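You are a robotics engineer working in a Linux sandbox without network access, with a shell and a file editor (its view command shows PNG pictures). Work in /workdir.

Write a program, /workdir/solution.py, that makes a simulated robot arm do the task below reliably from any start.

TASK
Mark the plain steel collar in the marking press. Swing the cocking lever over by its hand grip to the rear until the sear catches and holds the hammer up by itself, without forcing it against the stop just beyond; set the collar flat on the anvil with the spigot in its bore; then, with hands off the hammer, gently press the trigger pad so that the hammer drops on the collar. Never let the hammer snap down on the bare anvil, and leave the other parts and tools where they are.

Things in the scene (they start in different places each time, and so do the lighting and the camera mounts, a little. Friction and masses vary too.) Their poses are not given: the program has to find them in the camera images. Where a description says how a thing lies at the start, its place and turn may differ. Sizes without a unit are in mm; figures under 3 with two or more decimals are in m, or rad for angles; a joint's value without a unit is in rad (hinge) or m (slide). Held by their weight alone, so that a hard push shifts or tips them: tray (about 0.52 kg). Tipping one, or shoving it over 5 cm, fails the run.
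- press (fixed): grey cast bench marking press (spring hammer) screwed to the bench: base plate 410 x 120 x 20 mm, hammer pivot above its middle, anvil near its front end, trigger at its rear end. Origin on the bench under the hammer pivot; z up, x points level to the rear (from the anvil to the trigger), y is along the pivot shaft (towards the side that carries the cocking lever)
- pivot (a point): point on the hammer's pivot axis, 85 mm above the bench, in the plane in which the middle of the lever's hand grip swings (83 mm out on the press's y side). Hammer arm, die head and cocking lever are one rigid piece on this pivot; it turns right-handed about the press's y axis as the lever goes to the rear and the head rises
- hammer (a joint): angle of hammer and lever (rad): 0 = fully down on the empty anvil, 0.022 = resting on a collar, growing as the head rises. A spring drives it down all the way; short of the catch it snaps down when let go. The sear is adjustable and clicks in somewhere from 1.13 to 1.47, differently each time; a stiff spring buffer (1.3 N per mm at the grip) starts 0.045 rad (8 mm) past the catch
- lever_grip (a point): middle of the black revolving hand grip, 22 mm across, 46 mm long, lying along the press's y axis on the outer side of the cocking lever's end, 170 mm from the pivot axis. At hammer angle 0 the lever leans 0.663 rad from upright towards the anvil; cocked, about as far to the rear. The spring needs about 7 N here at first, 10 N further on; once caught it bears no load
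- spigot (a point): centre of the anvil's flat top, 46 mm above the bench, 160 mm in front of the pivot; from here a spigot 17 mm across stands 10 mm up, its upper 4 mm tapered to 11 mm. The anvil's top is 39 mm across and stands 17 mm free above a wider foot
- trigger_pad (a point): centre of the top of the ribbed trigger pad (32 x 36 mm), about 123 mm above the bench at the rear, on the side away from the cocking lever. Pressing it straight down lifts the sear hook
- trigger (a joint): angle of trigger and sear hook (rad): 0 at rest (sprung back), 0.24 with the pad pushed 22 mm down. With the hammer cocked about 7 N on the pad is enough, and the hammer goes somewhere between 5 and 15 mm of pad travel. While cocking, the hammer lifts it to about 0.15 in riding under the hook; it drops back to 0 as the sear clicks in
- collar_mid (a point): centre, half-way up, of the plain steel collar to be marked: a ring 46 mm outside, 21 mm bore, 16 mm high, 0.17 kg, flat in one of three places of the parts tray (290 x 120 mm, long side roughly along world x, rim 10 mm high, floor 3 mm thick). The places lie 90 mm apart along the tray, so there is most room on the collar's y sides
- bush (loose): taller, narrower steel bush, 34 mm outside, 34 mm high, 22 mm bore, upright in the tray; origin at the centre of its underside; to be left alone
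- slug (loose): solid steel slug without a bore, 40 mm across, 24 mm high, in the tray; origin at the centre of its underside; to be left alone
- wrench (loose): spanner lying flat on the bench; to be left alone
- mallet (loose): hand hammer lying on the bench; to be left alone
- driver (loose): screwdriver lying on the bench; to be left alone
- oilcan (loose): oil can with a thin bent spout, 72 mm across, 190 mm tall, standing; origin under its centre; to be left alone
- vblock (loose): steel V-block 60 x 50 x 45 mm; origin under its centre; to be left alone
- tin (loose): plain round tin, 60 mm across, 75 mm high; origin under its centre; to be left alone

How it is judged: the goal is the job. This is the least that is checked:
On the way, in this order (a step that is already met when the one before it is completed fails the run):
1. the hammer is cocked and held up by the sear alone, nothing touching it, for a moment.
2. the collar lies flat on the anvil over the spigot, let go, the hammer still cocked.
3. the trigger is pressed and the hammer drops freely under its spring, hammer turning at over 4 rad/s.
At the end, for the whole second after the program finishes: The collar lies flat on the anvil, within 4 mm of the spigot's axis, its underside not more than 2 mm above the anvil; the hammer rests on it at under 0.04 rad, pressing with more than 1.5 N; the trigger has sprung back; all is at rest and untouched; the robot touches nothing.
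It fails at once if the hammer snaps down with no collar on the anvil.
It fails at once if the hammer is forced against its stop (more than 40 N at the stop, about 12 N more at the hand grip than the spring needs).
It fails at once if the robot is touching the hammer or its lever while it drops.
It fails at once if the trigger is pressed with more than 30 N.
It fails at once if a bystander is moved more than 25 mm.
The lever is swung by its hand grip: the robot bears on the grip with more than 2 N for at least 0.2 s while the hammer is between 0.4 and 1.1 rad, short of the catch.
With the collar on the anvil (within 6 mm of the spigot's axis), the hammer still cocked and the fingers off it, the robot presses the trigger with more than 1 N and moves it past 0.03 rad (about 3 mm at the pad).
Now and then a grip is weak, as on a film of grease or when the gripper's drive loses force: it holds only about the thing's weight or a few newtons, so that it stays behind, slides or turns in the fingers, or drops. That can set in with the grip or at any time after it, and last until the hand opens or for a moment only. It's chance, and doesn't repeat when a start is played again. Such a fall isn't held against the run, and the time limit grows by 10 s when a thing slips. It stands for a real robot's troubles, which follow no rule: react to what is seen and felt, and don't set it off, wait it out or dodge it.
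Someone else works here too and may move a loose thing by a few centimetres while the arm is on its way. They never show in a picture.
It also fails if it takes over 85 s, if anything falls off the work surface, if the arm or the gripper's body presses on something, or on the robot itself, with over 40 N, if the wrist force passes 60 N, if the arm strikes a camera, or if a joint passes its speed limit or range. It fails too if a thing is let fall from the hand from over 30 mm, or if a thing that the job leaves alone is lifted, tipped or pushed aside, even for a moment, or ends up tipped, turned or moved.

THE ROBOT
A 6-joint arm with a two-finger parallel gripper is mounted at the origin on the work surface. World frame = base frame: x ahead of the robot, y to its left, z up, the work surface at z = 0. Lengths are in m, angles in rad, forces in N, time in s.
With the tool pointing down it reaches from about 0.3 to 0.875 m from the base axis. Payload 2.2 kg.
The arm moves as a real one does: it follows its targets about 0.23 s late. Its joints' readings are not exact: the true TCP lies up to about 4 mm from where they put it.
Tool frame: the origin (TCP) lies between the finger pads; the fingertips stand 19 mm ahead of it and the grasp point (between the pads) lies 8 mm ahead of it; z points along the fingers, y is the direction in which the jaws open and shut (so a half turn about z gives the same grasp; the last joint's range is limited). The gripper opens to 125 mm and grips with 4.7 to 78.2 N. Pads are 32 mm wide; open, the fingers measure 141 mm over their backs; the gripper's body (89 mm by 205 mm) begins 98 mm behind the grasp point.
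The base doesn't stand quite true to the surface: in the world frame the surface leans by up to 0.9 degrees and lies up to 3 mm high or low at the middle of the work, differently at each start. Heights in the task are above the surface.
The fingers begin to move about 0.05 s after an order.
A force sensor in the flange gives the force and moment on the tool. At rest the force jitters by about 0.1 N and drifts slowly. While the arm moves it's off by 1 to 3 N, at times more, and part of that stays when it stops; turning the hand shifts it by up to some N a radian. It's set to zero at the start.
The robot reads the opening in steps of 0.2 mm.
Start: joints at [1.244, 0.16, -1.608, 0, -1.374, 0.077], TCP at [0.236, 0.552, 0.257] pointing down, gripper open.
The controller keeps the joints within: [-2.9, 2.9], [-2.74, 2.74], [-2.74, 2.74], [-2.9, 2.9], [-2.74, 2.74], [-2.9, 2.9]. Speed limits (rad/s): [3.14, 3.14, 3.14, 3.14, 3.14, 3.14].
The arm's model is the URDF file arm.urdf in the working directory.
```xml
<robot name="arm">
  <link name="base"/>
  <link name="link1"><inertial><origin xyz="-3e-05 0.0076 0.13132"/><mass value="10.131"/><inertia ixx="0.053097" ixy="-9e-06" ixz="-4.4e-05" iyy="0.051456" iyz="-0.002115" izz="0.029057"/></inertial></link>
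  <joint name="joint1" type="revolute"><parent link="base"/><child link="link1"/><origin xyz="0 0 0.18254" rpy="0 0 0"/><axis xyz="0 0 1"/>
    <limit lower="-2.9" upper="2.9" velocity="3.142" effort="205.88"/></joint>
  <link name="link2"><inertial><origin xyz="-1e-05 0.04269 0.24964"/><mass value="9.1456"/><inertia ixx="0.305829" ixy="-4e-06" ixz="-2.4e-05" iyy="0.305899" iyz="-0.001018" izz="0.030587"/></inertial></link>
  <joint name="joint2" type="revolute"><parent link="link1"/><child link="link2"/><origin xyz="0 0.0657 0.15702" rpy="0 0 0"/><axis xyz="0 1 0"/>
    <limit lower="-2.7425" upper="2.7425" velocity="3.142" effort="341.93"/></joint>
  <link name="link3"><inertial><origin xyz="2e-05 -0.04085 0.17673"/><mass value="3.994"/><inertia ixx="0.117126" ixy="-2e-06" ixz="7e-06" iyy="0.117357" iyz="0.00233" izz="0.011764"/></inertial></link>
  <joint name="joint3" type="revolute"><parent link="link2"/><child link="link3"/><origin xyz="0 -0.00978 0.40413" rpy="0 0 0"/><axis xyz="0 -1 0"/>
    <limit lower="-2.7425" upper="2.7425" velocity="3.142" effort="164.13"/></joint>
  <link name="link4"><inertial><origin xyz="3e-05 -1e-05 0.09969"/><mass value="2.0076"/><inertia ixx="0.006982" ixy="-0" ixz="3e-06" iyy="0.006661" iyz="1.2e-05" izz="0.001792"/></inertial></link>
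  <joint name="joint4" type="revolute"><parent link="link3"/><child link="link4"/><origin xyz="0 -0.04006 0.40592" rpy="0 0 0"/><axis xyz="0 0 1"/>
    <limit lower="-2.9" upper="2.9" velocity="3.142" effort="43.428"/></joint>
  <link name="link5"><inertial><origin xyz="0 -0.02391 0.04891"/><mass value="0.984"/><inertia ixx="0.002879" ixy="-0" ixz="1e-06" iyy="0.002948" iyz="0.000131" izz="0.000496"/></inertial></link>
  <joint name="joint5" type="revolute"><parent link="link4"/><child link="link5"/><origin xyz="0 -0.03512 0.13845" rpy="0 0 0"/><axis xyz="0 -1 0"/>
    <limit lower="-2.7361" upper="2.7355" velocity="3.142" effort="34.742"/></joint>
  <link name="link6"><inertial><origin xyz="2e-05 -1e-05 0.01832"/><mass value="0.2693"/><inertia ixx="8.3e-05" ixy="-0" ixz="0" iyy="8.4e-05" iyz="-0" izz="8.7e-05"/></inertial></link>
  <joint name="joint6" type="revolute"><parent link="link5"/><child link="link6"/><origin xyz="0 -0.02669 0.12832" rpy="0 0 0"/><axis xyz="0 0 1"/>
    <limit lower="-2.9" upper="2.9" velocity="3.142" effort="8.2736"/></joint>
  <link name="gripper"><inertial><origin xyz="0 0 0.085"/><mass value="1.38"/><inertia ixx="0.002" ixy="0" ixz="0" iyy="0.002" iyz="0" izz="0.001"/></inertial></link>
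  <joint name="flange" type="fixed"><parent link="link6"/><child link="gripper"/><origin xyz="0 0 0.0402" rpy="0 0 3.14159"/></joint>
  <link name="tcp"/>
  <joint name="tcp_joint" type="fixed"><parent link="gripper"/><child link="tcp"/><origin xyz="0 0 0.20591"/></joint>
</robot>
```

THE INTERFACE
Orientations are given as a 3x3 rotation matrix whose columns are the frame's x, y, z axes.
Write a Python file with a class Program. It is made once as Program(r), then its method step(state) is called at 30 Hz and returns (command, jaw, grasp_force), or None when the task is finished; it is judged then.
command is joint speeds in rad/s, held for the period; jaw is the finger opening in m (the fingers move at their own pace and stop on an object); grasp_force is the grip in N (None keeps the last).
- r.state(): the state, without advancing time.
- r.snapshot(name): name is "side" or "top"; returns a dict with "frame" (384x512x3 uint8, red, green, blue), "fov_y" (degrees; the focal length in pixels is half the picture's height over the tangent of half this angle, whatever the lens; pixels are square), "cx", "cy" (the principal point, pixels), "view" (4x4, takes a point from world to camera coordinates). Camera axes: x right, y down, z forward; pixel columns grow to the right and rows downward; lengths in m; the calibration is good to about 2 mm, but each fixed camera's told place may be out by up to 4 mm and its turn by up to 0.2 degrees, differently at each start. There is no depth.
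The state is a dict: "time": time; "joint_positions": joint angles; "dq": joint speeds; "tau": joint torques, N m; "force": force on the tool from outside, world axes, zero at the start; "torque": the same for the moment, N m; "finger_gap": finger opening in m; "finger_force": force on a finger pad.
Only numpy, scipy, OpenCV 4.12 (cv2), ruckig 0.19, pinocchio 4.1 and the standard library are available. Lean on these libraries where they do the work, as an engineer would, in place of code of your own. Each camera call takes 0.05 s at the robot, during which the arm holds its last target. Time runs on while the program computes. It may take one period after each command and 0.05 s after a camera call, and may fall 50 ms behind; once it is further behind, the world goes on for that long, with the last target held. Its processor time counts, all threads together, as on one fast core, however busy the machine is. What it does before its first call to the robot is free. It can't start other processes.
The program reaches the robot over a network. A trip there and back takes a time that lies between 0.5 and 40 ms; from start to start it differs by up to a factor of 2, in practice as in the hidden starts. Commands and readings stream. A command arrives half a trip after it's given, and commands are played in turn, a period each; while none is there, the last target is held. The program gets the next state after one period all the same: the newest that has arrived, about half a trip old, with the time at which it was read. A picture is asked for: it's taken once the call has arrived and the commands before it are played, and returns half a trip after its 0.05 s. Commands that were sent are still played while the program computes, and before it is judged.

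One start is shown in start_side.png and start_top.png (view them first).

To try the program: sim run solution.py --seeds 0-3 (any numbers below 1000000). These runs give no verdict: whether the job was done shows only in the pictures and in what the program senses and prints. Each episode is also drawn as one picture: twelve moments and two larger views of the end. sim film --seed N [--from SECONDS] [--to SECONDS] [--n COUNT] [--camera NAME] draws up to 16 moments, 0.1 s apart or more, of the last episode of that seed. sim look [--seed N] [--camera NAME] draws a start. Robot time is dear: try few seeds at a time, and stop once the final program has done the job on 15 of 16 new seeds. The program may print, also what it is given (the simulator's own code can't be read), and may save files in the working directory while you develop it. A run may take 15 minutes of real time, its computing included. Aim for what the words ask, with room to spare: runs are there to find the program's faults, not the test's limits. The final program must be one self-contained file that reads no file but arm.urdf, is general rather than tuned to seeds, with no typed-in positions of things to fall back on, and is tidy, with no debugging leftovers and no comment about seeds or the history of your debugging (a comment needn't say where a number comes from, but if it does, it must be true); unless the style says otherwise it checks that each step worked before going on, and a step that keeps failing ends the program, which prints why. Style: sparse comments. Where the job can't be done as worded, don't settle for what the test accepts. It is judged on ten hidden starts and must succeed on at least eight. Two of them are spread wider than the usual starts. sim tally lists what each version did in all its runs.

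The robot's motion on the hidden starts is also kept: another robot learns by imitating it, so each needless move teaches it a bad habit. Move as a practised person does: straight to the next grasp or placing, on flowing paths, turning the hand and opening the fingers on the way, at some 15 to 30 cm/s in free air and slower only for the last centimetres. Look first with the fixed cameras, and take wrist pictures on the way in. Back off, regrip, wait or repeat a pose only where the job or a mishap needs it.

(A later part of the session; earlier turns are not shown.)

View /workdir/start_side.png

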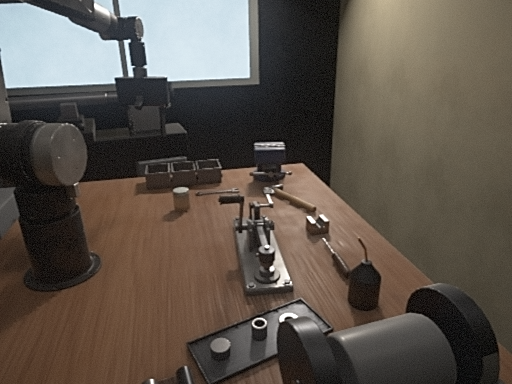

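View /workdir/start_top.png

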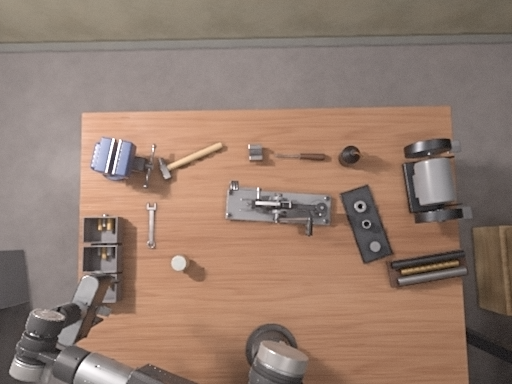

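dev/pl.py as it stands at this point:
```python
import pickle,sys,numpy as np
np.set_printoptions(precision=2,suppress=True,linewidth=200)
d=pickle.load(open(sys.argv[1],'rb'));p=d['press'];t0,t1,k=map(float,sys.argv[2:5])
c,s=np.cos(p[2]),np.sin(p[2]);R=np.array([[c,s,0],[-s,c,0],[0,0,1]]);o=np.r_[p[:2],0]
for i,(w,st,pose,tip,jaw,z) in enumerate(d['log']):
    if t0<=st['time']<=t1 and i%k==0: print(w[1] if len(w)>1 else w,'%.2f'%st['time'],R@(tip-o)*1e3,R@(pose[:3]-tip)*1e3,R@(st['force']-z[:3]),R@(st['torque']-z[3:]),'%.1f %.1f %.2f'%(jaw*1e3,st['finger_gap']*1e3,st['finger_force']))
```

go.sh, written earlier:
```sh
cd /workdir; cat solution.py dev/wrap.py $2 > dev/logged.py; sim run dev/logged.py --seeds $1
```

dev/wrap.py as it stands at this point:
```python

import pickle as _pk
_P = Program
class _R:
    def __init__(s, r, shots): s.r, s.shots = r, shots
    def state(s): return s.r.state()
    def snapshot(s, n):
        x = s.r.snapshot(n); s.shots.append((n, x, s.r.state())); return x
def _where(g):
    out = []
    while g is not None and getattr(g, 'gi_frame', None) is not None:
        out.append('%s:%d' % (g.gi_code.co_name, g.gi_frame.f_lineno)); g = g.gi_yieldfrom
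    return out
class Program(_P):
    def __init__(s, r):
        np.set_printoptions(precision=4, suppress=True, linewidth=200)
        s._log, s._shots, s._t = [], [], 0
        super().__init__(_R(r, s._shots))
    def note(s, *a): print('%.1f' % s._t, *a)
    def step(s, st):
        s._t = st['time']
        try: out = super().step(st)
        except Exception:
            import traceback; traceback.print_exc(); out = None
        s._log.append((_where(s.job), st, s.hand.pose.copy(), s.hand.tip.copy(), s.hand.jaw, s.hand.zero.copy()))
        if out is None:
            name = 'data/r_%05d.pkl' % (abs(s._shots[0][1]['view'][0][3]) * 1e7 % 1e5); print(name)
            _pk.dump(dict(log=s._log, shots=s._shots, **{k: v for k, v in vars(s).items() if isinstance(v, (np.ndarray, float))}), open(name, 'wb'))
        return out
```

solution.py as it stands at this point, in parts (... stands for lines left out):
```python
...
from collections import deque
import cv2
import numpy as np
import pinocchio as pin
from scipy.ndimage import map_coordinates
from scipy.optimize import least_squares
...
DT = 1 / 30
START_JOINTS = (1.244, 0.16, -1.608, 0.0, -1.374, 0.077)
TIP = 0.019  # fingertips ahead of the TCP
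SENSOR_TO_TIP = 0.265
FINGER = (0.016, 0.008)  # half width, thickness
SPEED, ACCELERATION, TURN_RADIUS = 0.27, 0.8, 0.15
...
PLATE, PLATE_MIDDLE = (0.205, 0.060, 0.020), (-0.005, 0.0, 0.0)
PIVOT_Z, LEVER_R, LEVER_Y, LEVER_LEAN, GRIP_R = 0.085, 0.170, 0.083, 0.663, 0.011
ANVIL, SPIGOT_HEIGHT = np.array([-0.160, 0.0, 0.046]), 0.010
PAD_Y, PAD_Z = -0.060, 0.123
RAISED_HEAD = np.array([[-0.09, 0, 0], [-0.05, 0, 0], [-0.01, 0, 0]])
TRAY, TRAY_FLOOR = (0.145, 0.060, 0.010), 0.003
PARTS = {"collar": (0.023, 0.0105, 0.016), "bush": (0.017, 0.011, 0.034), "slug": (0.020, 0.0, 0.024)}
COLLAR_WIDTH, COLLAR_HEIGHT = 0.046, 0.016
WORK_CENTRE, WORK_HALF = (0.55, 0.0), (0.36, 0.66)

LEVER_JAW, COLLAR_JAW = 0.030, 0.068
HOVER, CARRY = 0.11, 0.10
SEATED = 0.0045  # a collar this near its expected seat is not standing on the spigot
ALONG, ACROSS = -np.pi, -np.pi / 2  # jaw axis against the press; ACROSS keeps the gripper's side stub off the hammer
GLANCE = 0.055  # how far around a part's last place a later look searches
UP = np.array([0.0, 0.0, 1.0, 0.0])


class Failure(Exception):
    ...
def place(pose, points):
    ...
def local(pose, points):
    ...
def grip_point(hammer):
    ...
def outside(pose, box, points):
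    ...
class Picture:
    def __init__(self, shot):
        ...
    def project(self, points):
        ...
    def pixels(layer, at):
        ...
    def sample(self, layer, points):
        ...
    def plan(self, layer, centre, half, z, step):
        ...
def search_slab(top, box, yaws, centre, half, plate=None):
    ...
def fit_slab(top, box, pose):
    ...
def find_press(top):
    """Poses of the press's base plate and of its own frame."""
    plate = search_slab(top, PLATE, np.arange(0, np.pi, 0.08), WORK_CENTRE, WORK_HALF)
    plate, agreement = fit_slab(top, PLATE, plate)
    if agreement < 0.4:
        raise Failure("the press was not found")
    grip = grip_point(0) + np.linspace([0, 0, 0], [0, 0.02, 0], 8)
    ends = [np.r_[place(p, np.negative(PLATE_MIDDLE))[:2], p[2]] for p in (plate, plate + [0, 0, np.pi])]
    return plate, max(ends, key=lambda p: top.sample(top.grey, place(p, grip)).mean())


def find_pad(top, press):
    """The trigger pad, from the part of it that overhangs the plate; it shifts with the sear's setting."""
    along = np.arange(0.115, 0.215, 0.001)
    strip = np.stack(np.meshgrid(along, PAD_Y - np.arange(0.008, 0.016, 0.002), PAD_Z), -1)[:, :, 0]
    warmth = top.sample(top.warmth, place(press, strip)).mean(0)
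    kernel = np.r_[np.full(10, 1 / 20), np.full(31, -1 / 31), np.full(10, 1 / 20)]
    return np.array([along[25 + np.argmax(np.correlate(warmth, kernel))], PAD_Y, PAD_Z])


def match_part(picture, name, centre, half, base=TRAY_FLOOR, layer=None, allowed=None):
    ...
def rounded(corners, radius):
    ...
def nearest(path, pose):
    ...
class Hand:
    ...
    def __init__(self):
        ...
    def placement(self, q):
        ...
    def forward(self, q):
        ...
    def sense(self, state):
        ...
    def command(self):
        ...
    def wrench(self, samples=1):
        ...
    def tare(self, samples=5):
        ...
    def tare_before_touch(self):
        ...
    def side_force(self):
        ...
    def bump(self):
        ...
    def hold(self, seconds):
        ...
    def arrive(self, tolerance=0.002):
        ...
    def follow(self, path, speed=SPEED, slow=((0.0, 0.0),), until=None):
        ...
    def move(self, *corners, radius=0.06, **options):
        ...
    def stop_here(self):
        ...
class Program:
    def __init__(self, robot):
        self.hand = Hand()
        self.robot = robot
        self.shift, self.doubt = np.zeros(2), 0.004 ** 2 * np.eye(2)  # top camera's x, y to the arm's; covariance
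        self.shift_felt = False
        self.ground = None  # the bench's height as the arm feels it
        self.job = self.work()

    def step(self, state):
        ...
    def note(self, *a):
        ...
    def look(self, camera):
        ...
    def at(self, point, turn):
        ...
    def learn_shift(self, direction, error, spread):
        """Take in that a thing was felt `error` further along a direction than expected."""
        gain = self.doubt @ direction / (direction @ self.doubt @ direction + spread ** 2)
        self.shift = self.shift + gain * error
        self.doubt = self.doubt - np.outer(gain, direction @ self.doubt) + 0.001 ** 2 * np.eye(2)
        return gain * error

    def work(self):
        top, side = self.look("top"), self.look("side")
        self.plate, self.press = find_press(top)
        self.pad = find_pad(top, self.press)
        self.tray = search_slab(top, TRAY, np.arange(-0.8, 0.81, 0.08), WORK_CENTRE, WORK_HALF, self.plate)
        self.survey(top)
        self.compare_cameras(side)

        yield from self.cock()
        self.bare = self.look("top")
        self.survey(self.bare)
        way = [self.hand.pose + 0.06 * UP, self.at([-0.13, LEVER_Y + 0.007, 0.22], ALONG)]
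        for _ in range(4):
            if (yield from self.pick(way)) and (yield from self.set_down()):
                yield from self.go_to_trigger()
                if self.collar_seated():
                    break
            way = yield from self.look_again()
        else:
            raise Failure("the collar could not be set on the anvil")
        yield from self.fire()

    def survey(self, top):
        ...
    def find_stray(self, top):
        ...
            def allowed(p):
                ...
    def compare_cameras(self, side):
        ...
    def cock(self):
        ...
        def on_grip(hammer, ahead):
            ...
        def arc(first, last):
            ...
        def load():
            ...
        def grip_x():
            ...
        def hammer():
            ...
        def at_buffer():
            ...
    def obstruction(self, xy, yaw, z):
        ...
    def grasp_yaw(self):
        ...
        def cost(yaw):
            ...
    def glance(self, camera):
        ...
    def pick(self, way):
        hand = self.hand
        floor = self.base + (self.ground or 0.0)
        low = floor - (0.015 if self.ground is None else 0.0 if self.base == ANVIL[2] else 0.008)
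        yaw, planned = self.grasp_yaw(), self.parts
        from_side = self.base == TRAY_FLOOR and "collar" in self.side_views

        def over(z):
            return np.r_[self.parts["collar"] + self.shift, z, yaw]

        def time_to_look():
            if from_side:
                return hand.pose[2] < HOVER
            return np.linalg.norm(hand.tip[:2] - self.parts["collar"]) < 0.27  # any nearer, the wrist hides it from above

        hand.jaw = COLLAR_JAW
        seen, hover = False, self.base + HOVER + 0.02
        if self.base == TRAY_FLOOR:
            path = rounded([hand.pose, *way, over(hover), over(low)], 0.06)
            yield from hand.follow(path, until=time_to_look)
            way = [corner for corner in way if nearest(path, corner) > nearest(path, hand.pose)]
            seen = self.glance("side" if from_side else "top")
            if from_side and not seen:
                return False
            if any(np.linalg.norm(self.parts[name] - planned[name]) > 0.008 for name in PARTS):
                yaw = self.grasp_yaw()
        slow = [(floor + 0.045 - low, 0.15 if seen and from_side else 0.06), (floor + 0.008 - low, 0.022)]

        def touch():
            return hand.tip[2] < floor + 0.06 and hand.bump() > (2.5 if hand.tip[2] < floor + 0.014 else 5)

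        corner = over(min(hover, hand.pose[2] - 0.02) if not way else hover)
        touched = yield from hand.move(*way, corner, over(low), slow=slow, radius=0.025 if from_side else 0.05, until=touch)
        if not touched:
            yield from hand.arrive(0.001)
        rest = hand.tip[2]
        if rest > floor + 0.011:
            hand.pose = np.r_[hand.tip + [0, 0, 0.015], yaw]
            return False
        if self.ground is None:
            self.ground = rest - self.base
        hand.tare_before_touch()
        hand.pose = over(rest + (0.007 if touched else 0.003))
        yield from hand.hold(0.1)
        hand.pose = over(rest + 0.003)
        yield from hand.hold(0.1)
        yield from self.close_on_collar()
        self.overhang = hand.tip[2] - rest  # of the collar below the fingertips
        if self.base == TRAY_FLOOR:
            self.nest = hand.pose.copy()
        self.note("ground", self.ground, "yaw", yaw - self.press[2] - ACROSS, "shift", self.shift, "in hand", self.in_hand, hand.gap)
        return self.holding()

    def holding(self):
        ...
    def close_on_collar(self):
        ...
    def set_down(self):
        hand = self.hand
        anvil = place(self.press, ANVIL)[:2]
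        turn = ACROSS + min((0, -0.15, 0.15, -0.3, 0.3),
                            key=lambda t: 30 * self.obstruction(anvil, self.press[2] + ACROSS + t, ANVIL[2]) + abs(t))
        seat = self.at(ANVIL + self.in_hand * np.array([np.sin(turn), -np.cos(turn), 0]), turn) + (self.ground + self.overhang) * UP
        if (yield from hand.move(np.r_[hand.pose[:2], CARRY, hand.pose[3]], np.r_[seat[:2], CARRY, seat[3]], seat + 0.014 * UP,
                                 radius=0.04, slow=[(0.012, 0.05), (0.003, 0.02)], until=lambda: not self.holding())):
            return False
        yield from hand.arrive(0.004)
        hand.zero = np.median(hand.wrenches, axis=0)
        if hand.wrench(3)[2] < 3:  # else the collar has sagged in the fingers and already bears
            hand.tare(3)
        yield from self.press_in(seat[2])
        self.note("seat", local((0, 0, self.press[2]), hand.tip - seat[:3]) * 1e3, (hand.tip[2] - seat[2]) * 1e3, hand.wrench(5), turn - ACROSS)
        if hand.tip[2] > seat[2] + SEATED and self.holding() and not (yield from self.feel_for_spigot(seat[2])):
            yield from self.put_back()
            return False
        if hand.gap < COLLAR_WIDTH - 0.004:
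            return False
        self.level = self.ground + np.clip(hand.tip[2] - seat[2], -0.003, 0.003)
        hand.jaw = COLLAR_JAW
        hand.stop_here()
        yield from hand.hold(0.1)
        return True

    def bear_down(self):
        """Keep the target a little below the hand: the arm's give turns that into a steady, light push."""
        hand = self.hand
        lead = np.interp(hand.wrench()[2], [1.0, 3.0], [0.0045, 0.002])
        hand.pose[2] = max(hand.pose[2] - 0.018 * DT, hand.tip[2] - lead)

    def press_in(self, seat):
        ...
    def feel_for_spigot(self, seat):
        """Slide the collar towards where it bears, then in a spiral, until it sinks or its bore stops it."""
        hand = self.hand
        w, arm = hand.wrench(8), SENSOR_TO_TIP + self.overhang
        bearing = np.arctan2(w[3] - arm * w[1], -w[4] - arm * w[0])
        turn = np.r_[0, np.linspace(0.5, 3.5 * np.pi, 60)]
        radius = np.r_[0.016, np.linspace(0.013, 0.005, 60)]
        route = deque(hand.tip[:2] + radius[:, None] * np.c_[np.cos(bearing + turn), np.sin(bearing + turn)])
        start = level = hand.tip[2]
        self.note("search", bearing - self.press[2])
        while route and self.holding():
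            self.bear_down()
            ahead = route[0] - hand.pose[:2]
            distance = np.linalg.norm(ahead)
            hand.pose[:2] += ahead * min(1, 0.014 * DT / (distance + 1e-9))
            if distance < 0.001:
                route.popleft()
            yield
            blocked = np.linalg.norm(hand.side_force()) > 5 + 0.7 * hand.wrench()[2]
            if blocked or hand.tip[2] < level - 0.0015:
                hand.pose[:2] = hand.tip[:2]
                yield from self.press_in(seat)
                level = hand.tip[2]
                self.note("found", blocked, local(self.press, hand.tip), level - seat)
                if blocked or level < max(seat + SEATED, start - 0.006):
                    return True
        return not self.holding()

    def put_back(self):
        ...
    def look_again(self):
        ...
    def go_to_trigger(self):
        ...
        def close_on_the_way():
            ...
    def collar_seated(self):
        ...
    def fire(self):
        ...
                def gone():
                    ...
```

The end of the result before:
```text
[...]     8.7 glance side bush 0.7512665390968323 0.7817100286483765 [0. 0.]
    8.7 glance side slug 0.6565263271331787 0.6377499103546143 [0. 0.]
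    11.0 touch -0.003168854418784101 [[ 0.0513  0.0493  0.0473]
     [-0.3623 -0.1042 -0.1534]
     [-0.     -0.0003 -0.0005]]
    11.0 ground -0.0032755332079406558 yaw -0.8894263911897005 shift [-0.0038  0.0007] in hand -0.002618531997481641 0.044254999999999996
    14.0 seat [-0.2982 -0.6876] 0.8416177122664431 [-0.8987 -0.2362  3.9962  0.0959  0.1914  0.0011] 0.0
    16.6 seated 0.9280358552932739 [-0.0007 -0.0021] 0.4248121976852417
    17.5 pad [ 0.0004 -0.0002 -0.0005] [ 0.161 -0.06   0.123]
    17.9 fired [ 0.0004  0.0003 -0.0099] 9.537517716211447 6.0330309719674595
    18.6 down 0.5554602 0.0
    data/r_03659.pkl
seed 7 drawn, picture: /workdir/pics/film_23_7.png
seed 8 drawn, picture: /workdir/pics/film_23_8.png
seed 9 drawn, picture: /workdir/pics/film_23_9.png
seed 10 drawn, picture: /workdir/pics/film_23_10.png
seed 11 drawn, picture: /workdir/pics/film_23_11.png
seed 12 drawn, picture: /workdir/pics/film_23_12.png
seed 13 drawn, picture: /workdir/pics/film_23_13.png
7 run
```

```bash
cd /workdir; python3 dev/pl.py data/r_14852.pkl 15.2 20.4 3; cat > dev/pp.py <<'E'
import pickle,sys,glob; sys.path.insert(0,'.')
from solution import *
for f in sorted(glob.glob('data/r_*.pkl')):
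    d=pickle.load(open(f,'rb'));top=Picture(d['shots'][0][1]); 
    pl=fit_slab(top,PLATE,search_slab(top, PLATE, np.arange(0, np.pi, 0.08), WORK_CENTRE, WORK_HALF))
    grip = grip_point(0) + np.linspace([0, 0, 0], [0, 0.02, 0], 8)
    print(f,d['press'],pl[1],[top.sample(top.grey, place(p, grip+[.005,0,0])).mean() for p in (pl[0],pl[0]+[0,0,np.pi])])
E
python3 dev/pp.py
```

View /workdir/pics/film_23_11.png

```text
set_down:611 15.24 [-159.12    0.81   55.44] [ 0.22  0.81 -4.5 ] [ 0.18 -0.02  0.12] [0. 0. 0.] 0.0 44.3 65.00
set_down:611 15.34 [-159.03    0.96   53.83] [ 0.13  0.66 -4.49] [ 0.08 -0.09  0.45] [ 0.    0.01 -0.  ] 0.0 44.3 65.00
set_down:611 15.44 [-159.03    1.27   52.03] [ 0.13  0.35 -4.5 ] [ 0.62  0.09 -0.07] [0.02 0.01 0.01] 0.0 44.3 65.00
set_down:611 15.54 [-158.97    1.26   50.37] [ 0.07  0.36 -4.5 ] [0.32 0.58 0.24] [ 0.01  0.   -0.  ] 0.0 44.3 65.00
set_down:611 15.64 [-158.95    1.31   48.63] [ 0.05  0.31 -4.5 ] [-0.22  0.18  0.15] [ 0.01  0.01 -0.  ] 0.0 44.3 65.00
set_down:611 15.74 [-158.92    1.19   47.37] [ 0.01  0.45 -3.18] [-0.21  1.43  2.06] [ 0.24  0.08 -0.  ] 0.0 44.3 65.00
set_down:611 15.84 [-158.88    0.88   47.28] [ 0.01  1.32 -2.  ] [ 0.86  4.9  16.89] [ 1.03 -0.08 -0.02] 0.0 44.3 65.01
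set_down:611 15.94 [-158.88    0.88   47.27] [ 0.08  2.19 -2.  ] [ 0.62  5.03 17.95] [ 1.07 -0.05 -0.02] 0.0 44.3 65.01
set_down:611 16.04 [-158.88    0.88   47.27] [ 0.08  2.99 -2.  ] [ 0.6   4.71 17.61] [ 0.98  0.01 -0.02] 0.0 44.3 65.01
set_down:613 16.14 [-158.87    0.89   47.27] [-0.11  2.91 -2.  ] [ 0.12  3.33 15.46] [ 0.6   0.08 -0.03] 0.0 44.3 65.01
set_down:613 16.24 [-158.87    0.89   47.27] [-0.63  1.61 -2.  ] [-0.33  1.49 13.54] [ 0.32  0.15 -0.02] 0.0 44.3 65.01
set_down:613 16.34 [-158.87    0.9    47.27] [-1.14  0.3  -2.  ] [-0.07  1.26 13.46] [ 0.32  0.12 -0.02] 0.0 44.3 65.01
set_down:613 16.44 [-158.87    0.89   47.27] [-1.66 -1.   -2.  ] [ 0.11  1.43 14.36] [ 0.35  0.11 -0.03] 0.0 44.3 65.01
set_down:613 16.54 [-158.87    0.88   47.26] [-2.17 -2.29 -2.  ] [ 0.88  4.39 18.37] [ 0.96 -0.04 -0.03] 0.0 44.3 65.01
set_down:613 16.64 [-158.89    0.83   47.26] [-2.66 -3.54 -2.  ] [ 2.79  7.63 21.14] [ 1.67 -0.55 -0.  ] 0.0 44.3 65.01
set_down:613 16.74 [-158.91    0.79   47.27] [-3.15 -4.81 -2.  ] [ 4.07  9.97 23.85] [ 2.28 -0.95  0.01] 0.0 44.3 65.01
set_down:613 16.84 [-158.93    0.76   47.29] [-3.65 -6.07 -2.  ] [ 5.51 12.84 26.08] [ 2.86 -1.28  0.03] 0.0 44.3 65.01
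set_down:613 16.94 [-158.96    0.72   47.31] [-4.14 -7.34 -2.  ] [ 6.71 14.96 28.98] [ 3.45 -1.64  0.03] 0.0 44.3 65.01
set_down:613 17.04 [-158.97    0.7    47.33] [-4.64 -8.62 -2.  ] [ 7.98 17.08 31.17] [ 4.06 -2.01  0.05] 0.0 44.3 65.01
set_down:613 17.14 [-158.98    0.67   47.35] [-5.14 -9.89 -2.  ] [ 9.21 19.27 33.77] [ 4.66 -2.36  0.05] 0.0 44.3 65.01
set_down:613 17.24 [-159.      0.64   47.37] [ -5.64 -11.17  -2.  ] [10.88 21.58 36.06] [ 5.26 -2.71  0.04] 0.0 44.3 65.00
set_down:613 17.34 [-159.01    0.62   47.39] [ -6.14 -12.44  -2.  ] [12.08 23.89 38.55] [ 5.84 -3.06  0.04] 0.0 44.3 65.00
set_down:613 17.44 [-159.03    0.6    47.41] [ -6.64 -13.72  -2.  ] [13.09 26.22 40.5 ] [ 6.41 -3.4   0.04] 0.0 44.3 65.00
set_down:613 17.54 [-159.04    0.57   47.43] [ -5.24 -13.51  -2.  ] [14.61 28.25 43.15] [ 6.98 -3.75  0.04] 0.0 44.3 65.00
set_down:613 17.64 [-159.04    0.56   47.46] [ -3.84 -13.3   -2.  ] [15.17 29.65 44.76] [ 7.43 -3.88  0.04] 0.0 44.3 65.00
set_down:613 17.74 [-159.04    0.55   47.47] [ -2.46 -13.1   -2.  ] [14.83 30.55 45.39] [ 7.61 -3.81  0.04] 0.0 44.3 65.00
set_down:613 17.84 [-159.04    0.55   47.47] [ -1.08 -12.9   -2.  ] [13.74 30.5  45.45] [ 7.61 -3.49  0.06] 0.0 44.3 65.00
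set_down:613 17.94 [-159.      0.55   47.47] [  0.27 -12.72  -2.  ] [10.35 29.78 45.56] [ 7.4  -2.54  0.08] 0.0 44.3 65.00
set_down:613 18.04 [-158.99    0.56   47.48] [  1.63 -12.46  -2.  ] [ 7.18 29.19 45.33] [ 7.26 -1.87  0.06] 0.0 44.3 65.00
set_down:613 18.14 [-158.97    0.56   47.48] [  2.98 -12.14  -2.  ] [ 4.92 28.64 44.77] [ 7.09 -1.15  0.04] 0.0 44.3 65.00
set_down:613 18.24 [-158.96    0.57   47.48] [  4.28 -11.67  -2.  ] [ 1.86 28.04 44.46] [ 6.91 -0.4   0.02] 0.0 44.3 65.00
set_down:613 18.34 [-158.94    0.58   47.49] [  5.51 -11.06  -2.  ] [-0.94 27.22 43.73] [6.7  0.35 0.  ] 0.0 44.3 65.00
set_down:613 18.44 [-158.9     0.58   47.49] [  6.68 -10.36  -2.  ] [-3.98 26.06 42.53] [ 6.49  1.08 -0.03] 0.0 44.3 65.01
set_down:613 18.54 [-158.75    0.53   47.5 ] [ 7.6 -9.4 -2. ] [-6.19 25.18 41.02] [ 6.25  1.72 -0.04] 0.0 44.3 65.01
set_down:613 18.64 [-158.51    0.48   47.5 ] [ 8.37 -8.38 -2.  ] [-8.64 24.21 39.5 ] [ 5.98  2.34 -0.04] 0.0 44.3 65.01
set_down:613 18.74 [-158.07    0.46   47.51] [ 8.8  -7.27 -2.  ] [-9.84 21.94 37.25] [ 5.38  2.67 -0.05] 0.0 44.3 65.01
set_down:613 18.84 [-157.87    0.5    47.51] [ 9.33 -6.13 -2.  ] [-11.74  18.84  35.1 ] [ 4.68  3.17 -0.03] 0.0 44.3 65.01
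set_down:613 18.94 [-157.67    0.57   47.5 ] [ 9.71 -4.93 -2.  ] [-13.76  17.41  33.29] [ 4.21  3.63 -0.03] 0.0 44.3 65.01
set_down:613 19.04 [-157.46    0.65   47.49] [ 9.96 -3.68 -2.  ] [-15.51  14.96  30.88] [ 3.7   4.02 -0.03] 0.0 44.3 65.01
set_down:613 19.14 [-157.24    0.76   47.47] [10.02 -2.42 -2.  ] [-16.82  12.79  28.58] [ 3.16  4.32 -0.02] 0.0 44.3 65.01
set_down:613 19.24 [-156.94    0.92   47.46] [ 9.85 -1.2  -2.  ] [-17.17  11.03  27.03] [ 2.67  4.47 -0.02] 0.0 44.3 65.01
set_down:613 19.34 [-156.55    1.22   47.45] [ 9.43 -0.09 -2.  ] [-17.14   9.21  24.89] [ 2.19  4.57 -0.02] 0.0 44.3 65.01
set_down:613 19.44 [-156.39    1.39   47.43] [ 9.07  1.11 -2.  ] [-18.09   7.23  22.35] [ 1.65  4.68 -0.03] 0.0 44.3 65.01
set_down:613 19.54 [-156.27    1.56   47.41] [ 8.58  2.29 -2.  ] [-18.07   4.93  19.97] [ 1.1   4.74 -0.02] 0.0 44.3 65.01
set_down:613 19.64 [-156.17    1.71   47.39] [-0.82  0.06 -2.  ] [-18.22   3.49  17.59] [ 0.59  4.72 -0.01] 0.0 44.3 65.01
set_down:613 19.74 [-156.11    1.83   47.37] [-2.08  0.02 -2.  ] [-15.07   1.65  15.48] [ 0.33  4.05 -0.03] 0.0 44.3 65.01
set_down:613 19.84 [-156.23    1.82   47.32] [-3.06  0.49 -2.  ] [-4.91  4.34 16.56] [0.94 1.45 0.03] 0.0 44.3 65.01
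set_down:613 19.94 [-156.49    1.56   47.3 ] [-3.23  1.59 -2.  ] [-0.37  5.12 16.5 ] [1.05 0.18 0.01] 0.0 44.3 65.00
set_down:621 20.04 [-156.98    1.21   47.29] [0.25 0.16 0.01] [ 1.36  3.9  15.04] [ 0.82 -0.27  0.01] 68.0 44.3 65.00
go_to_trigger:705 20.14 [-157.93    1.83   45.6 ] [ 1.2  -0.47  4.36] [1.14 1.73 1.69] [0.13 0.05 0.  ] 68.0 55.4 0.00
go_to_trigger:705 20.24 [-157.27    0.85   46.36] [ 0.53  0.48 14.27] [ 1.66 -1.16  2.67] [-0.15 -0.05  0.01] 68.0 66.5 0.00
go_to_trigger:705 20.34 [-157.92    3.62   47.36] [ 1.13 -3.73 31.87] [0.19 1.15 0.13] [0.08 0.02 0.  ] 68.0 67.8 0.00
data/r_03659.pkl [0.58072629 0.06249364 1.44744179] 0.8630952380952381 [np.float32(0.7441665), np.float32(0.0)]
data/r_12917.pkl [0.56395873 0.0775875  1.71067713] 0.875 [np.float32(0.7249788), np.float32(0.0)]
data/r_14852.pkl [0.52197488 0.19301732 1.43422159] 0.8571428571428571 [np.float32(0.9174014), np.float32(0.0)]
data/r_16971.pkl [0.57811699 0.11492587 1.41071346] 0.8333333333333334 [np.float32(0.90209866), np.float32(0.0)]
data/r_30045.pkl [0.52631268 0.037875   1.51117881] 0.7976190476190477 [np.float32(0.28851682), np.float32(0.0)]
data/r_30283.pkl [0.5277259  0.02468497 1.36390796] 0.8571428571428571 [np.float32(0.88089323), np.float32(0.0)]
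data/r_35492.pkl [0.53034036 0.1235227  1.46136796] 0.7261904761904762 [np.float32(0.9319439), np.float32(0.0)]
data/r_44460.pkl [0.63581722 0.03585842 1.70746877] 0.8511904761904762 [np.float32(0.6035965), np.float32(0.0)]
data/r_52057.pkl [0.5442724  0.1421286  1.35742229] 0.8571428571428571 [np.float32(0.4621064), np.float32(0.0)]
data/r_52694.pkl [0.53841327 0.07240548 1.39201718] 0.8511904761904762 [np.float32(0.6627363), np.float32(0.0)]
data/r_65211.pkl [ 0.53172884 -0.05115381  1.32357496] 0.8630952380952381 [np.float32(0.8351264), np.float32(0.0)]
data/r_72629.pkl [0.55033443 0.13037067 1.60900447] 0.8511904761904762 [np.float32(0.8295287), np.float32(0.0)]
data/r_84163.pkl [0.59502019 0.17418401 1.79542171] 0.8630952380952381 [np.float32(0.88959056), np.float32(0.0)]
data/r_93584.pkl [ 0.57624365 -0.03875035  4.47479916] 0.875 [np.float32(0.7506831), np.float32(0.94951576)]
```

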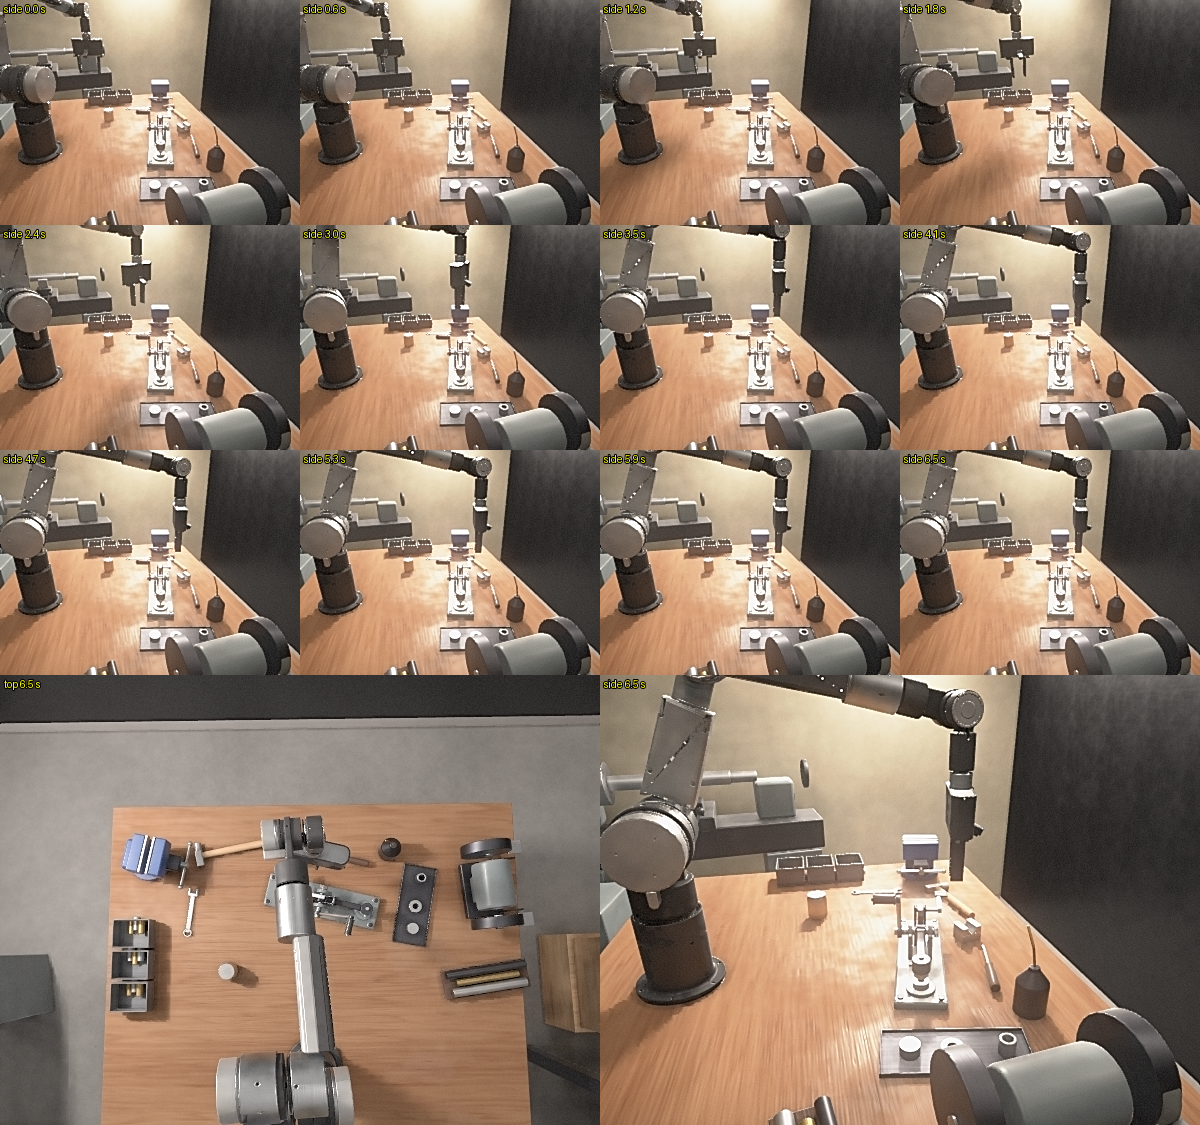

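```bash
cd /workdir; python3 - <<'E'
s=open('solution.py').read()
def rep(a,b):
    global s
    assert s.count(a)==1,(s.count(a),a)
    s=s.replace(a,b)
def between(a,b,new):
    global s
    i=s.index(a); j=s.index(b,i) if b else len(s)
    s=s[:i]+new+s[j:]
between('''    grip = grip_point(0) + np.linspace''','''def find_pad''','''    return plate, np.r_[place(plate, np.negative(PLATE_MIDDLE))[:2], plate[2]]


''')
rep('''"""Poses of the press's base plate and of its own frame."""''','''"""Poses of the press's base plate and of its own frame; it stands with its lever towards the robot."""''')
rep("lead = np.interp(hand.wrench()[2], [1.0, 3.0], [0.0045, 0.002])","lead = np.interp(hand.wrench()[2], [1.0, 3.5, 20.0], [0.0045, 0.0012, -0.0012])")
rep("> 5 + 0.7 * hand.wrench()[2]","> 9")
rep("SEATED = 0.0045","SEATED = 0.005")
rep('''    def work(self):''','''    def ground_at(self, xy):
        """Likeliest bench height at a place, given the one felt elsewhere and how little the bench is off and leans."""
        felt_at, height = self.ground
        here, there = np.asarray(xy) - WORK_CENTRE, felt_at - WORK_CENTRE
        offset, lean = 0.0023 ** 2, 0.0075 ** 2
        return height * (offset + lean * here @ there) / (offset + lean * there @ there)

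    def work(self):''')
rep("the bench's height as the arm feels it","a place and the bench's height there, as the arm felt it")
rep('''floor = self.base + (self.ground or 0.0)''','''floor = self.base + (0.0 if self.ground is None else self.ground_at(self.parts["collar"]))''')
rep("self.ground = rest - self.base","self.ground = (hand.tip[:2], rest - self.base)")
rep("(self.ground + self.overhang) * UP","(ground + self.overhang) * UP")
rep('''        turn = ACROSS + min(''','''        ground = self.ground_at(anvil)
        turn = ACROSS + min(''')
rep("self.level = self.ground + ","self.level = ground + ")
open('solution.py','w').write(s)
E
cat > dev/faults.py <<'E'

_Q = Program
class Program(_Q):
    done = False
    def key(s): return '%05d' % (abs(s._shots[0][1]['view'][0][3]) * 1e7 % 1e5)
    def set_down(s):
        k = s.key()
        if not s.done:
            if k == '84163': s.in_hand += .008; s.done = True
            if k == '72629': s.shift = s.shift + [.007, -.005]; s.done = True
            if k == '14852': s.in_hand += 0
            s.carry = True
        return (yield from super().set_down())
    def glance(s, cam):
        r = super().glance(cam)
        if s.key() == '03659' and not s.done:
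            s.done = True; s.parts = dict(s.parts, collar=s.parts['collar'] + [0, .028])
        return r
    def step(s, st):
        out = super().step(st)
        if out is None: return out
        k = s.key(); h = s.hand
        if getattr(s, 'carry', False) and not s.done:
            x = local(s.press, h.tip)[0]
            if (k == '52057' and h.tip[2] > .012) or (k == '30045' and x > -.27) or (k == '12917' and x > -.195):
                s.done = True; s.open = 4; print('DROP', local(s.press, h.tip), h.tip[2])
        if getattr(s, 'open', 0) > 0:
            s.open -= 1; return out[0], .055, out[2]
        return out
E
sed -i 's/^    def note(s, \*a): print/    def note(s, *a):\n        if not (isinstance(a[0],dict) or a[0] in ("side","glance","lever","buffer","pad","fired")): print/' dev/wrap.py
for s in 1 3-4 6-8 11 13; do sh dev/go.sh $s dev/faults.py; done
```

```text
seed 1: ran (25.39 s, 0.2 s of it while the program computed)
  peaks (forces smoothed over 0.04 s; joint_speed as a share of its limit): {'wrist_N': 15.96, 'joint_speed': 0.46}
  printed:
    11.2 touch 0.0 []
    11.2 ground (array([ 0.6204, -0.256 ]), np.float64(-0.002774609348821775)) yaw 0.031745283267512026 shift [ 0.0016 -0.0069] in hand 0.0 0.04509
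    14.3 seat [-0.6227 -0.812 ] 7.983535060740642 [-1.9865 -0.5235  8.2796  0.0425  0.4374  0.023 ] 0.0
    14.3 search -0.8345002240584924
    17.4 found False [-0.165  -0.0017] -0.0015442657113495864
    19.9 seated 0.7683449387550354 [ 0.0011 -0.0043] 0.3362211585044861
    21.6 down 0.0 0.0
    24.0 down 0.86691886 0.0
    data/r_84163.pkl
seed 1 drawn, picture: /workdir/pics/film_24_1.png
1 run
seed 3: ran (21.85 s, 0.23 s of it while the program computed)
  peaks (forces smoothed over 0.04 s; joint_speed as a share of its limit): {'wrist_N': 15.19, 'joint_speed': 0.35}
  printed:
    11.3 touch -0.0014654591026369971 [[ 0.0473]
     [-0.1176]
     [-0.0003]]
    11.3 ground (array([ 0.5159, -0.2952]), np.float64(-0.006824488687944522)) yaw -0.7646467768109222 shift [-0.0018  0.004 ] in hand -0.0010224013384556542 0.044254999999999996
    14.5 seat [-0.2799 -0.7803] 8.629093426732389 [-1.5031  0.1145  9.7915  0.0788  0.5397  0.0115] 0.0
    14.5 search 1.2013180464693158
    16.0 found False [-0.1565  0.0025] -0.0011652410608435776
    18.6 seated 0.791227400302887 [-0.001  0.   ] 0.30482202768325806
    20.5 down 0.67802185 0.0
    data/r_72629.pkl
seed 4: ran (28.17 s, 0.23 s of it while the program computed)
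  peaks (forces smoothed over 0.04 s; joint_speed as a share of its limit): {'wrist_N': 18.87, 'joint_speed': 0.52}
  printed:
    11.8 touch 0.002033526519367395 [[ 0.0493  0.0473]
     [ 0.1922  0.1367]
     [-0.0001 -0.    ]]
    11.8 ground (array([ 0.5085, -0.2072]), np.float64(0.0021062475055743995)) yaw -0.019454648291927112 shift [0.0026 0.0027] in hand 3.30993674911525e-05 0.044756
    DROP [-0.3479 -0.0358] 0.013519602674962553
    19.4 touch 0.0007369290465636291 [[ 0.0473]
     [ 0.0059]
     [-0.0004]]
    19.4 ground (array([ 0.5085, -0.2072]), np.float64(0.0021062475055743995)) yaw -0.018185431855300083 shift [0.0026 0.0027] in hand 0.0 0.044756
    22.3 seat [-0.0695 -0.7691] 0.13290145317475244 [0.4985 0.2863 4.135  0.0757 0.1693 0.0023] 0.0
    24.9 seated 0.7349138259887695 [ 0.0004 -0.002 ] 0.38591694831848145
    26.8 down 0.33622983 0.0
    data/r_52057.pkl
seed 3 drawn, picture: /workdir/pics/film_26_3.png
seed 4 drawn, picture: /workdir/pics/film_26_4.png
2 run
seed 6: ran (44.34 s, 1.2 s of it while the program computed)
  peaks (forces smoothed over 0.04 s; joint_speed as a share of its limit): {'wrist_N': 20.93, 'joint_speed': 0.53}
  printed:
    13.1 touch -0.001653745373875626 [[ 0.0473]
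     [-0.3143]
     [-0.0005]]
    13.1 ground (array([ 0.3491, -0.3787]), np.float64(0.0019151957150270555)) yaw -0.2521686250036783 shift [-0.0013  0.0044] in hand -0.0003526445900425647 0.04509
    DROP [-0.2673  0.0627] 0.10141732833132741
    17.0 stray [(0.8566315770149231, array([ 0.5693, -0.5112]), 0.0), (0.287607878446579, array([ 0.5353, -0.0202]), 0.02), (0.4083133339881897, array([ 0.5153, -0.1182]), np.float64(0.046))]
    24.4 stray [(1.0, array([ 0.6163, -0.4822]), 0.0), (0.2844122350215912, array([ 0.5353, -0.0202]), 0.02), (0.3979504704475403, array([ 0.5173, -0.1172]), np.float64(0.046))]
    30.4 touch 0.010509475111652355 [[ 0.0665  0.065 ]
     [ 2.653   1.3108]
     [-0.0002 -0.0004]]
    30.4 ground (array([ 0.3491, -0.3787]), np.float64(0.0019151957150270555)) yaw -0.08590980706161977 shift [-0.0013  0.0044] in hand 0.0 0.029224999999999998
    34.1 stray [(0.8958067297935486, array([ 0.6183, -0.1672]), 0.0), (0.3094974458217621, array([ 0.5343, -0.0212]), 0.02), (0.4083346724510193, array([ 0.5173, -0.1172]), np.float64(0.046))]
    39.3 touch 0.0 []
    39.3 ground (array([ 0.3491, -0.3787]), np.float64(0.0019151957150270555)) yaw 0.9138821538026227 shift [-0.0013  0.0044] in hand 0.0 0.029224999999999998
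    42.8 stray [(1.0, array([ 0.6133, -0.1633]), 0.0), (0.290235310792923, array([ 0.5353, -0.0203]), 0.02), (0.39758822321891785, array([ 0.5173, -0.1173]), np.float64(0.046))]
    Stopped: the collar could not be set on the anvil
    data/r_30045.pkl
seed 7: ran (21.73 s, 0.24 s of it while the program computed)
  peaks (forces smoothed over 0.04 s; joint_speed as a share of its limit): {'wrist_N': 16.25, 'joint_speed': 0.38}
  printed:
    12.1 touch -0.0016074728158330502 [[ 0.0473]
     [-0.0363]
     [-0.0005]]
    12.1 ground (array([ 0.4062, -0.4262]), np.float64(-0.007508190586554231)) yaw -0.39424853926971726 shift [-0.0015  0.0008] in hand -0.0005440952815854949 0.044254999999999996
    16.1 seat [ 0.0144 -0.722 ] 1.0495633451636093 [-1.6554  0.7697  4.8967  0.037   0.2723 -0.0028] 0.0
    18.6 seated 0.8441539406776428 [ 0.0001 -0.001 ] 0.3053848147392273
    20.4 down 0.9321611 0.0
    data/r_14852.pkl
seed 8: ran (40.03 s, 1.15 s of it while the program computed)
  peaks (forces smoothed over 0.04 s; joint_speed as a share of its limit): {'wrist_N': 20.81, 'joint_speed': 0.59}
  printed:
    12.8 touch -0.0014966531548130724 [[ 0.0473]
     [-0.2414]
     [-0.0004]]
    12.8 ground (array([ 0.3622, -0.2637]), np.float64(-0.0007585807706145644)) yaw 0.22625544313876866 shift [-0.0018  0.0025] in hand 0.00028575582352866866 0.044923
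    DROP [-0.1929  0.0568] 0.1012113284856222
    16.9 stray [(0.9627270102500916, array([ 0.4629, -0.1842]), 0.0), (0.07603661715984344, array([ 0.5299, -0.1102]), 0.02), (-1.0, array([ 0.2559, -0.4412]), np.float64(0.046))]
    21.1 touch 0.0 []
    21.1 ground (array([ 0.3622, -0.2637]), np.float64(-0.0007585807706145644)) yaw -0.4801543693099015 shift [-0.0018  0.0025] in hand 0.0 0.029224999999999998
    23.7 stray [(1.0, array([ 0.5659, -0.2422]), 0.0), (0.08238435536623001, array([ 0.5289, -0.1032]), 0.02), (-1.0, array([ 0.2559, -0.4412]), np.float64(0.046))]
    28.3 touch 0.0 []
    28.3 ground (array([ 0.3622, -0.2637]), np.float64(-0.0007585807706145644)) yaw -0.025858403349511283 shift [-0.0018  0.0025] in hand 0.0 0.029224999999999998
    31.3 stray [(1.0, array([ 0.4658, -0.1972]), 0.0), (0.0786803737282753, array([ 0.5218, -0.0512]), 0.02), (-1.0, array([ 0.2558, -0.4412]), np.float64(0.046))]
    35.7 touch 0.0 []
    35.7 ground (array([ 0.3622, -0.2637]), np.float64(-0.0007585807706145644)) yaw -0.0218613318444143 shift [-0.0018  0.0025] in hand 0.0 0.029224999999999998
    38.4 stray [(1.0, array([ 0.4279, -0.4202]), 0.0), (0.08205392211675644, array([ 0.5289, -0.1032]), 0.02), (-1.0, array([ 0.2559, -0.4412]), np.float64(0.046))]
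    Stopped: the collar could not be set on the anvil
    data/r_12917.pkl
seed 6 drawn, picture: /workdir/pics/film_29_6.png
seed 7 drawn, picture: /workdir/pics/film_29_7.png
seed 8 drawn, picture: /workdir/pics/film_29_8.png
3 run
seed 11: ran (21.17 s, 0.21 s of it while the program computed)
  peaks (forces smoothed over 0.04 s; joint_speed as a share of its limit): {'wrist_N': 15.49, 'joint_speed': 0.46}
  printed:
    12.2 touch 0.0031081473308395215 [[ 0.0513  0.0493  0.0473]
     [ 0.4267  0.1338  0.1035]
     [-0.     -0.0001 -0.0001]]
    12.2 ground (array([ 0.5577, -0.3671]), np.float64(-0.0034491644517669626)) yaw 0.0489112165914658 shift [0.0038 0.003 ] in hand -0.00012723456604230127 0.04509
    15.3 seat [-0.2403 -0.589 ] -1.870543558633704 [-1.8598  0.7197  6.7372  0.1975  0.3995 -0.0034] 0.0
    17.8 seated 0.8132979273796082 [ 0.0002 -0.001 ] 0.37966567277908325
    19.8 down 0.6338063 0.0
    data/r_93584.pkl
seed 11 drawn, picture: /workdir/pics/film_30_11.png
1 run
seed 13: ran (27.01 s, 0.12 s of it while the program computed)
  peaks (forces smoothed over 0.04 s; joint_speed as a share of its limit): {'wrist_N': 14.91, 'joint_speed': 0.48}
  printed:
    11.1 touch 0.0 []
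    11.1 ground (array([ 0.5663, -0.247 ]), np.float64(-0.00302721031932338)) yaw -0.12866948199679817 shift [-0.     -0.0003] in hand 0.0 0.033734
    18.0 touch -0.003968605664667887 [[ 0.0533  0.0513  0.0493  0.0473]
     [-0.2427 -0.1412 -0.1911 -0.1354]
     [ 0.0002 -0.0001 -0.0004 -0.0003]]
    18.0 ground (array([ 0.5663, -0.247 ]), np.float64(-0.00302721031932338)) yaw -0.7708192835553618 shift [-0.0045  0.0007] in hand -0.002794040352825185 0.044589
    21.1 seat [-0.2977 -0.8365] -0.16261510287519237 [-0.7452 -0.2424  4.5575  0.0711  0.1946 -0.0011] 0.0
    23.6 seated 0.9278911352157593 [ 0.0002 -0.002 ] 0.4218157231807709
    25.6 down 0.54154444 0.0
    data/r_03659.pkl
seed 13 drawn, picture: /workdir/pics/film_31_13.png
1 run
```

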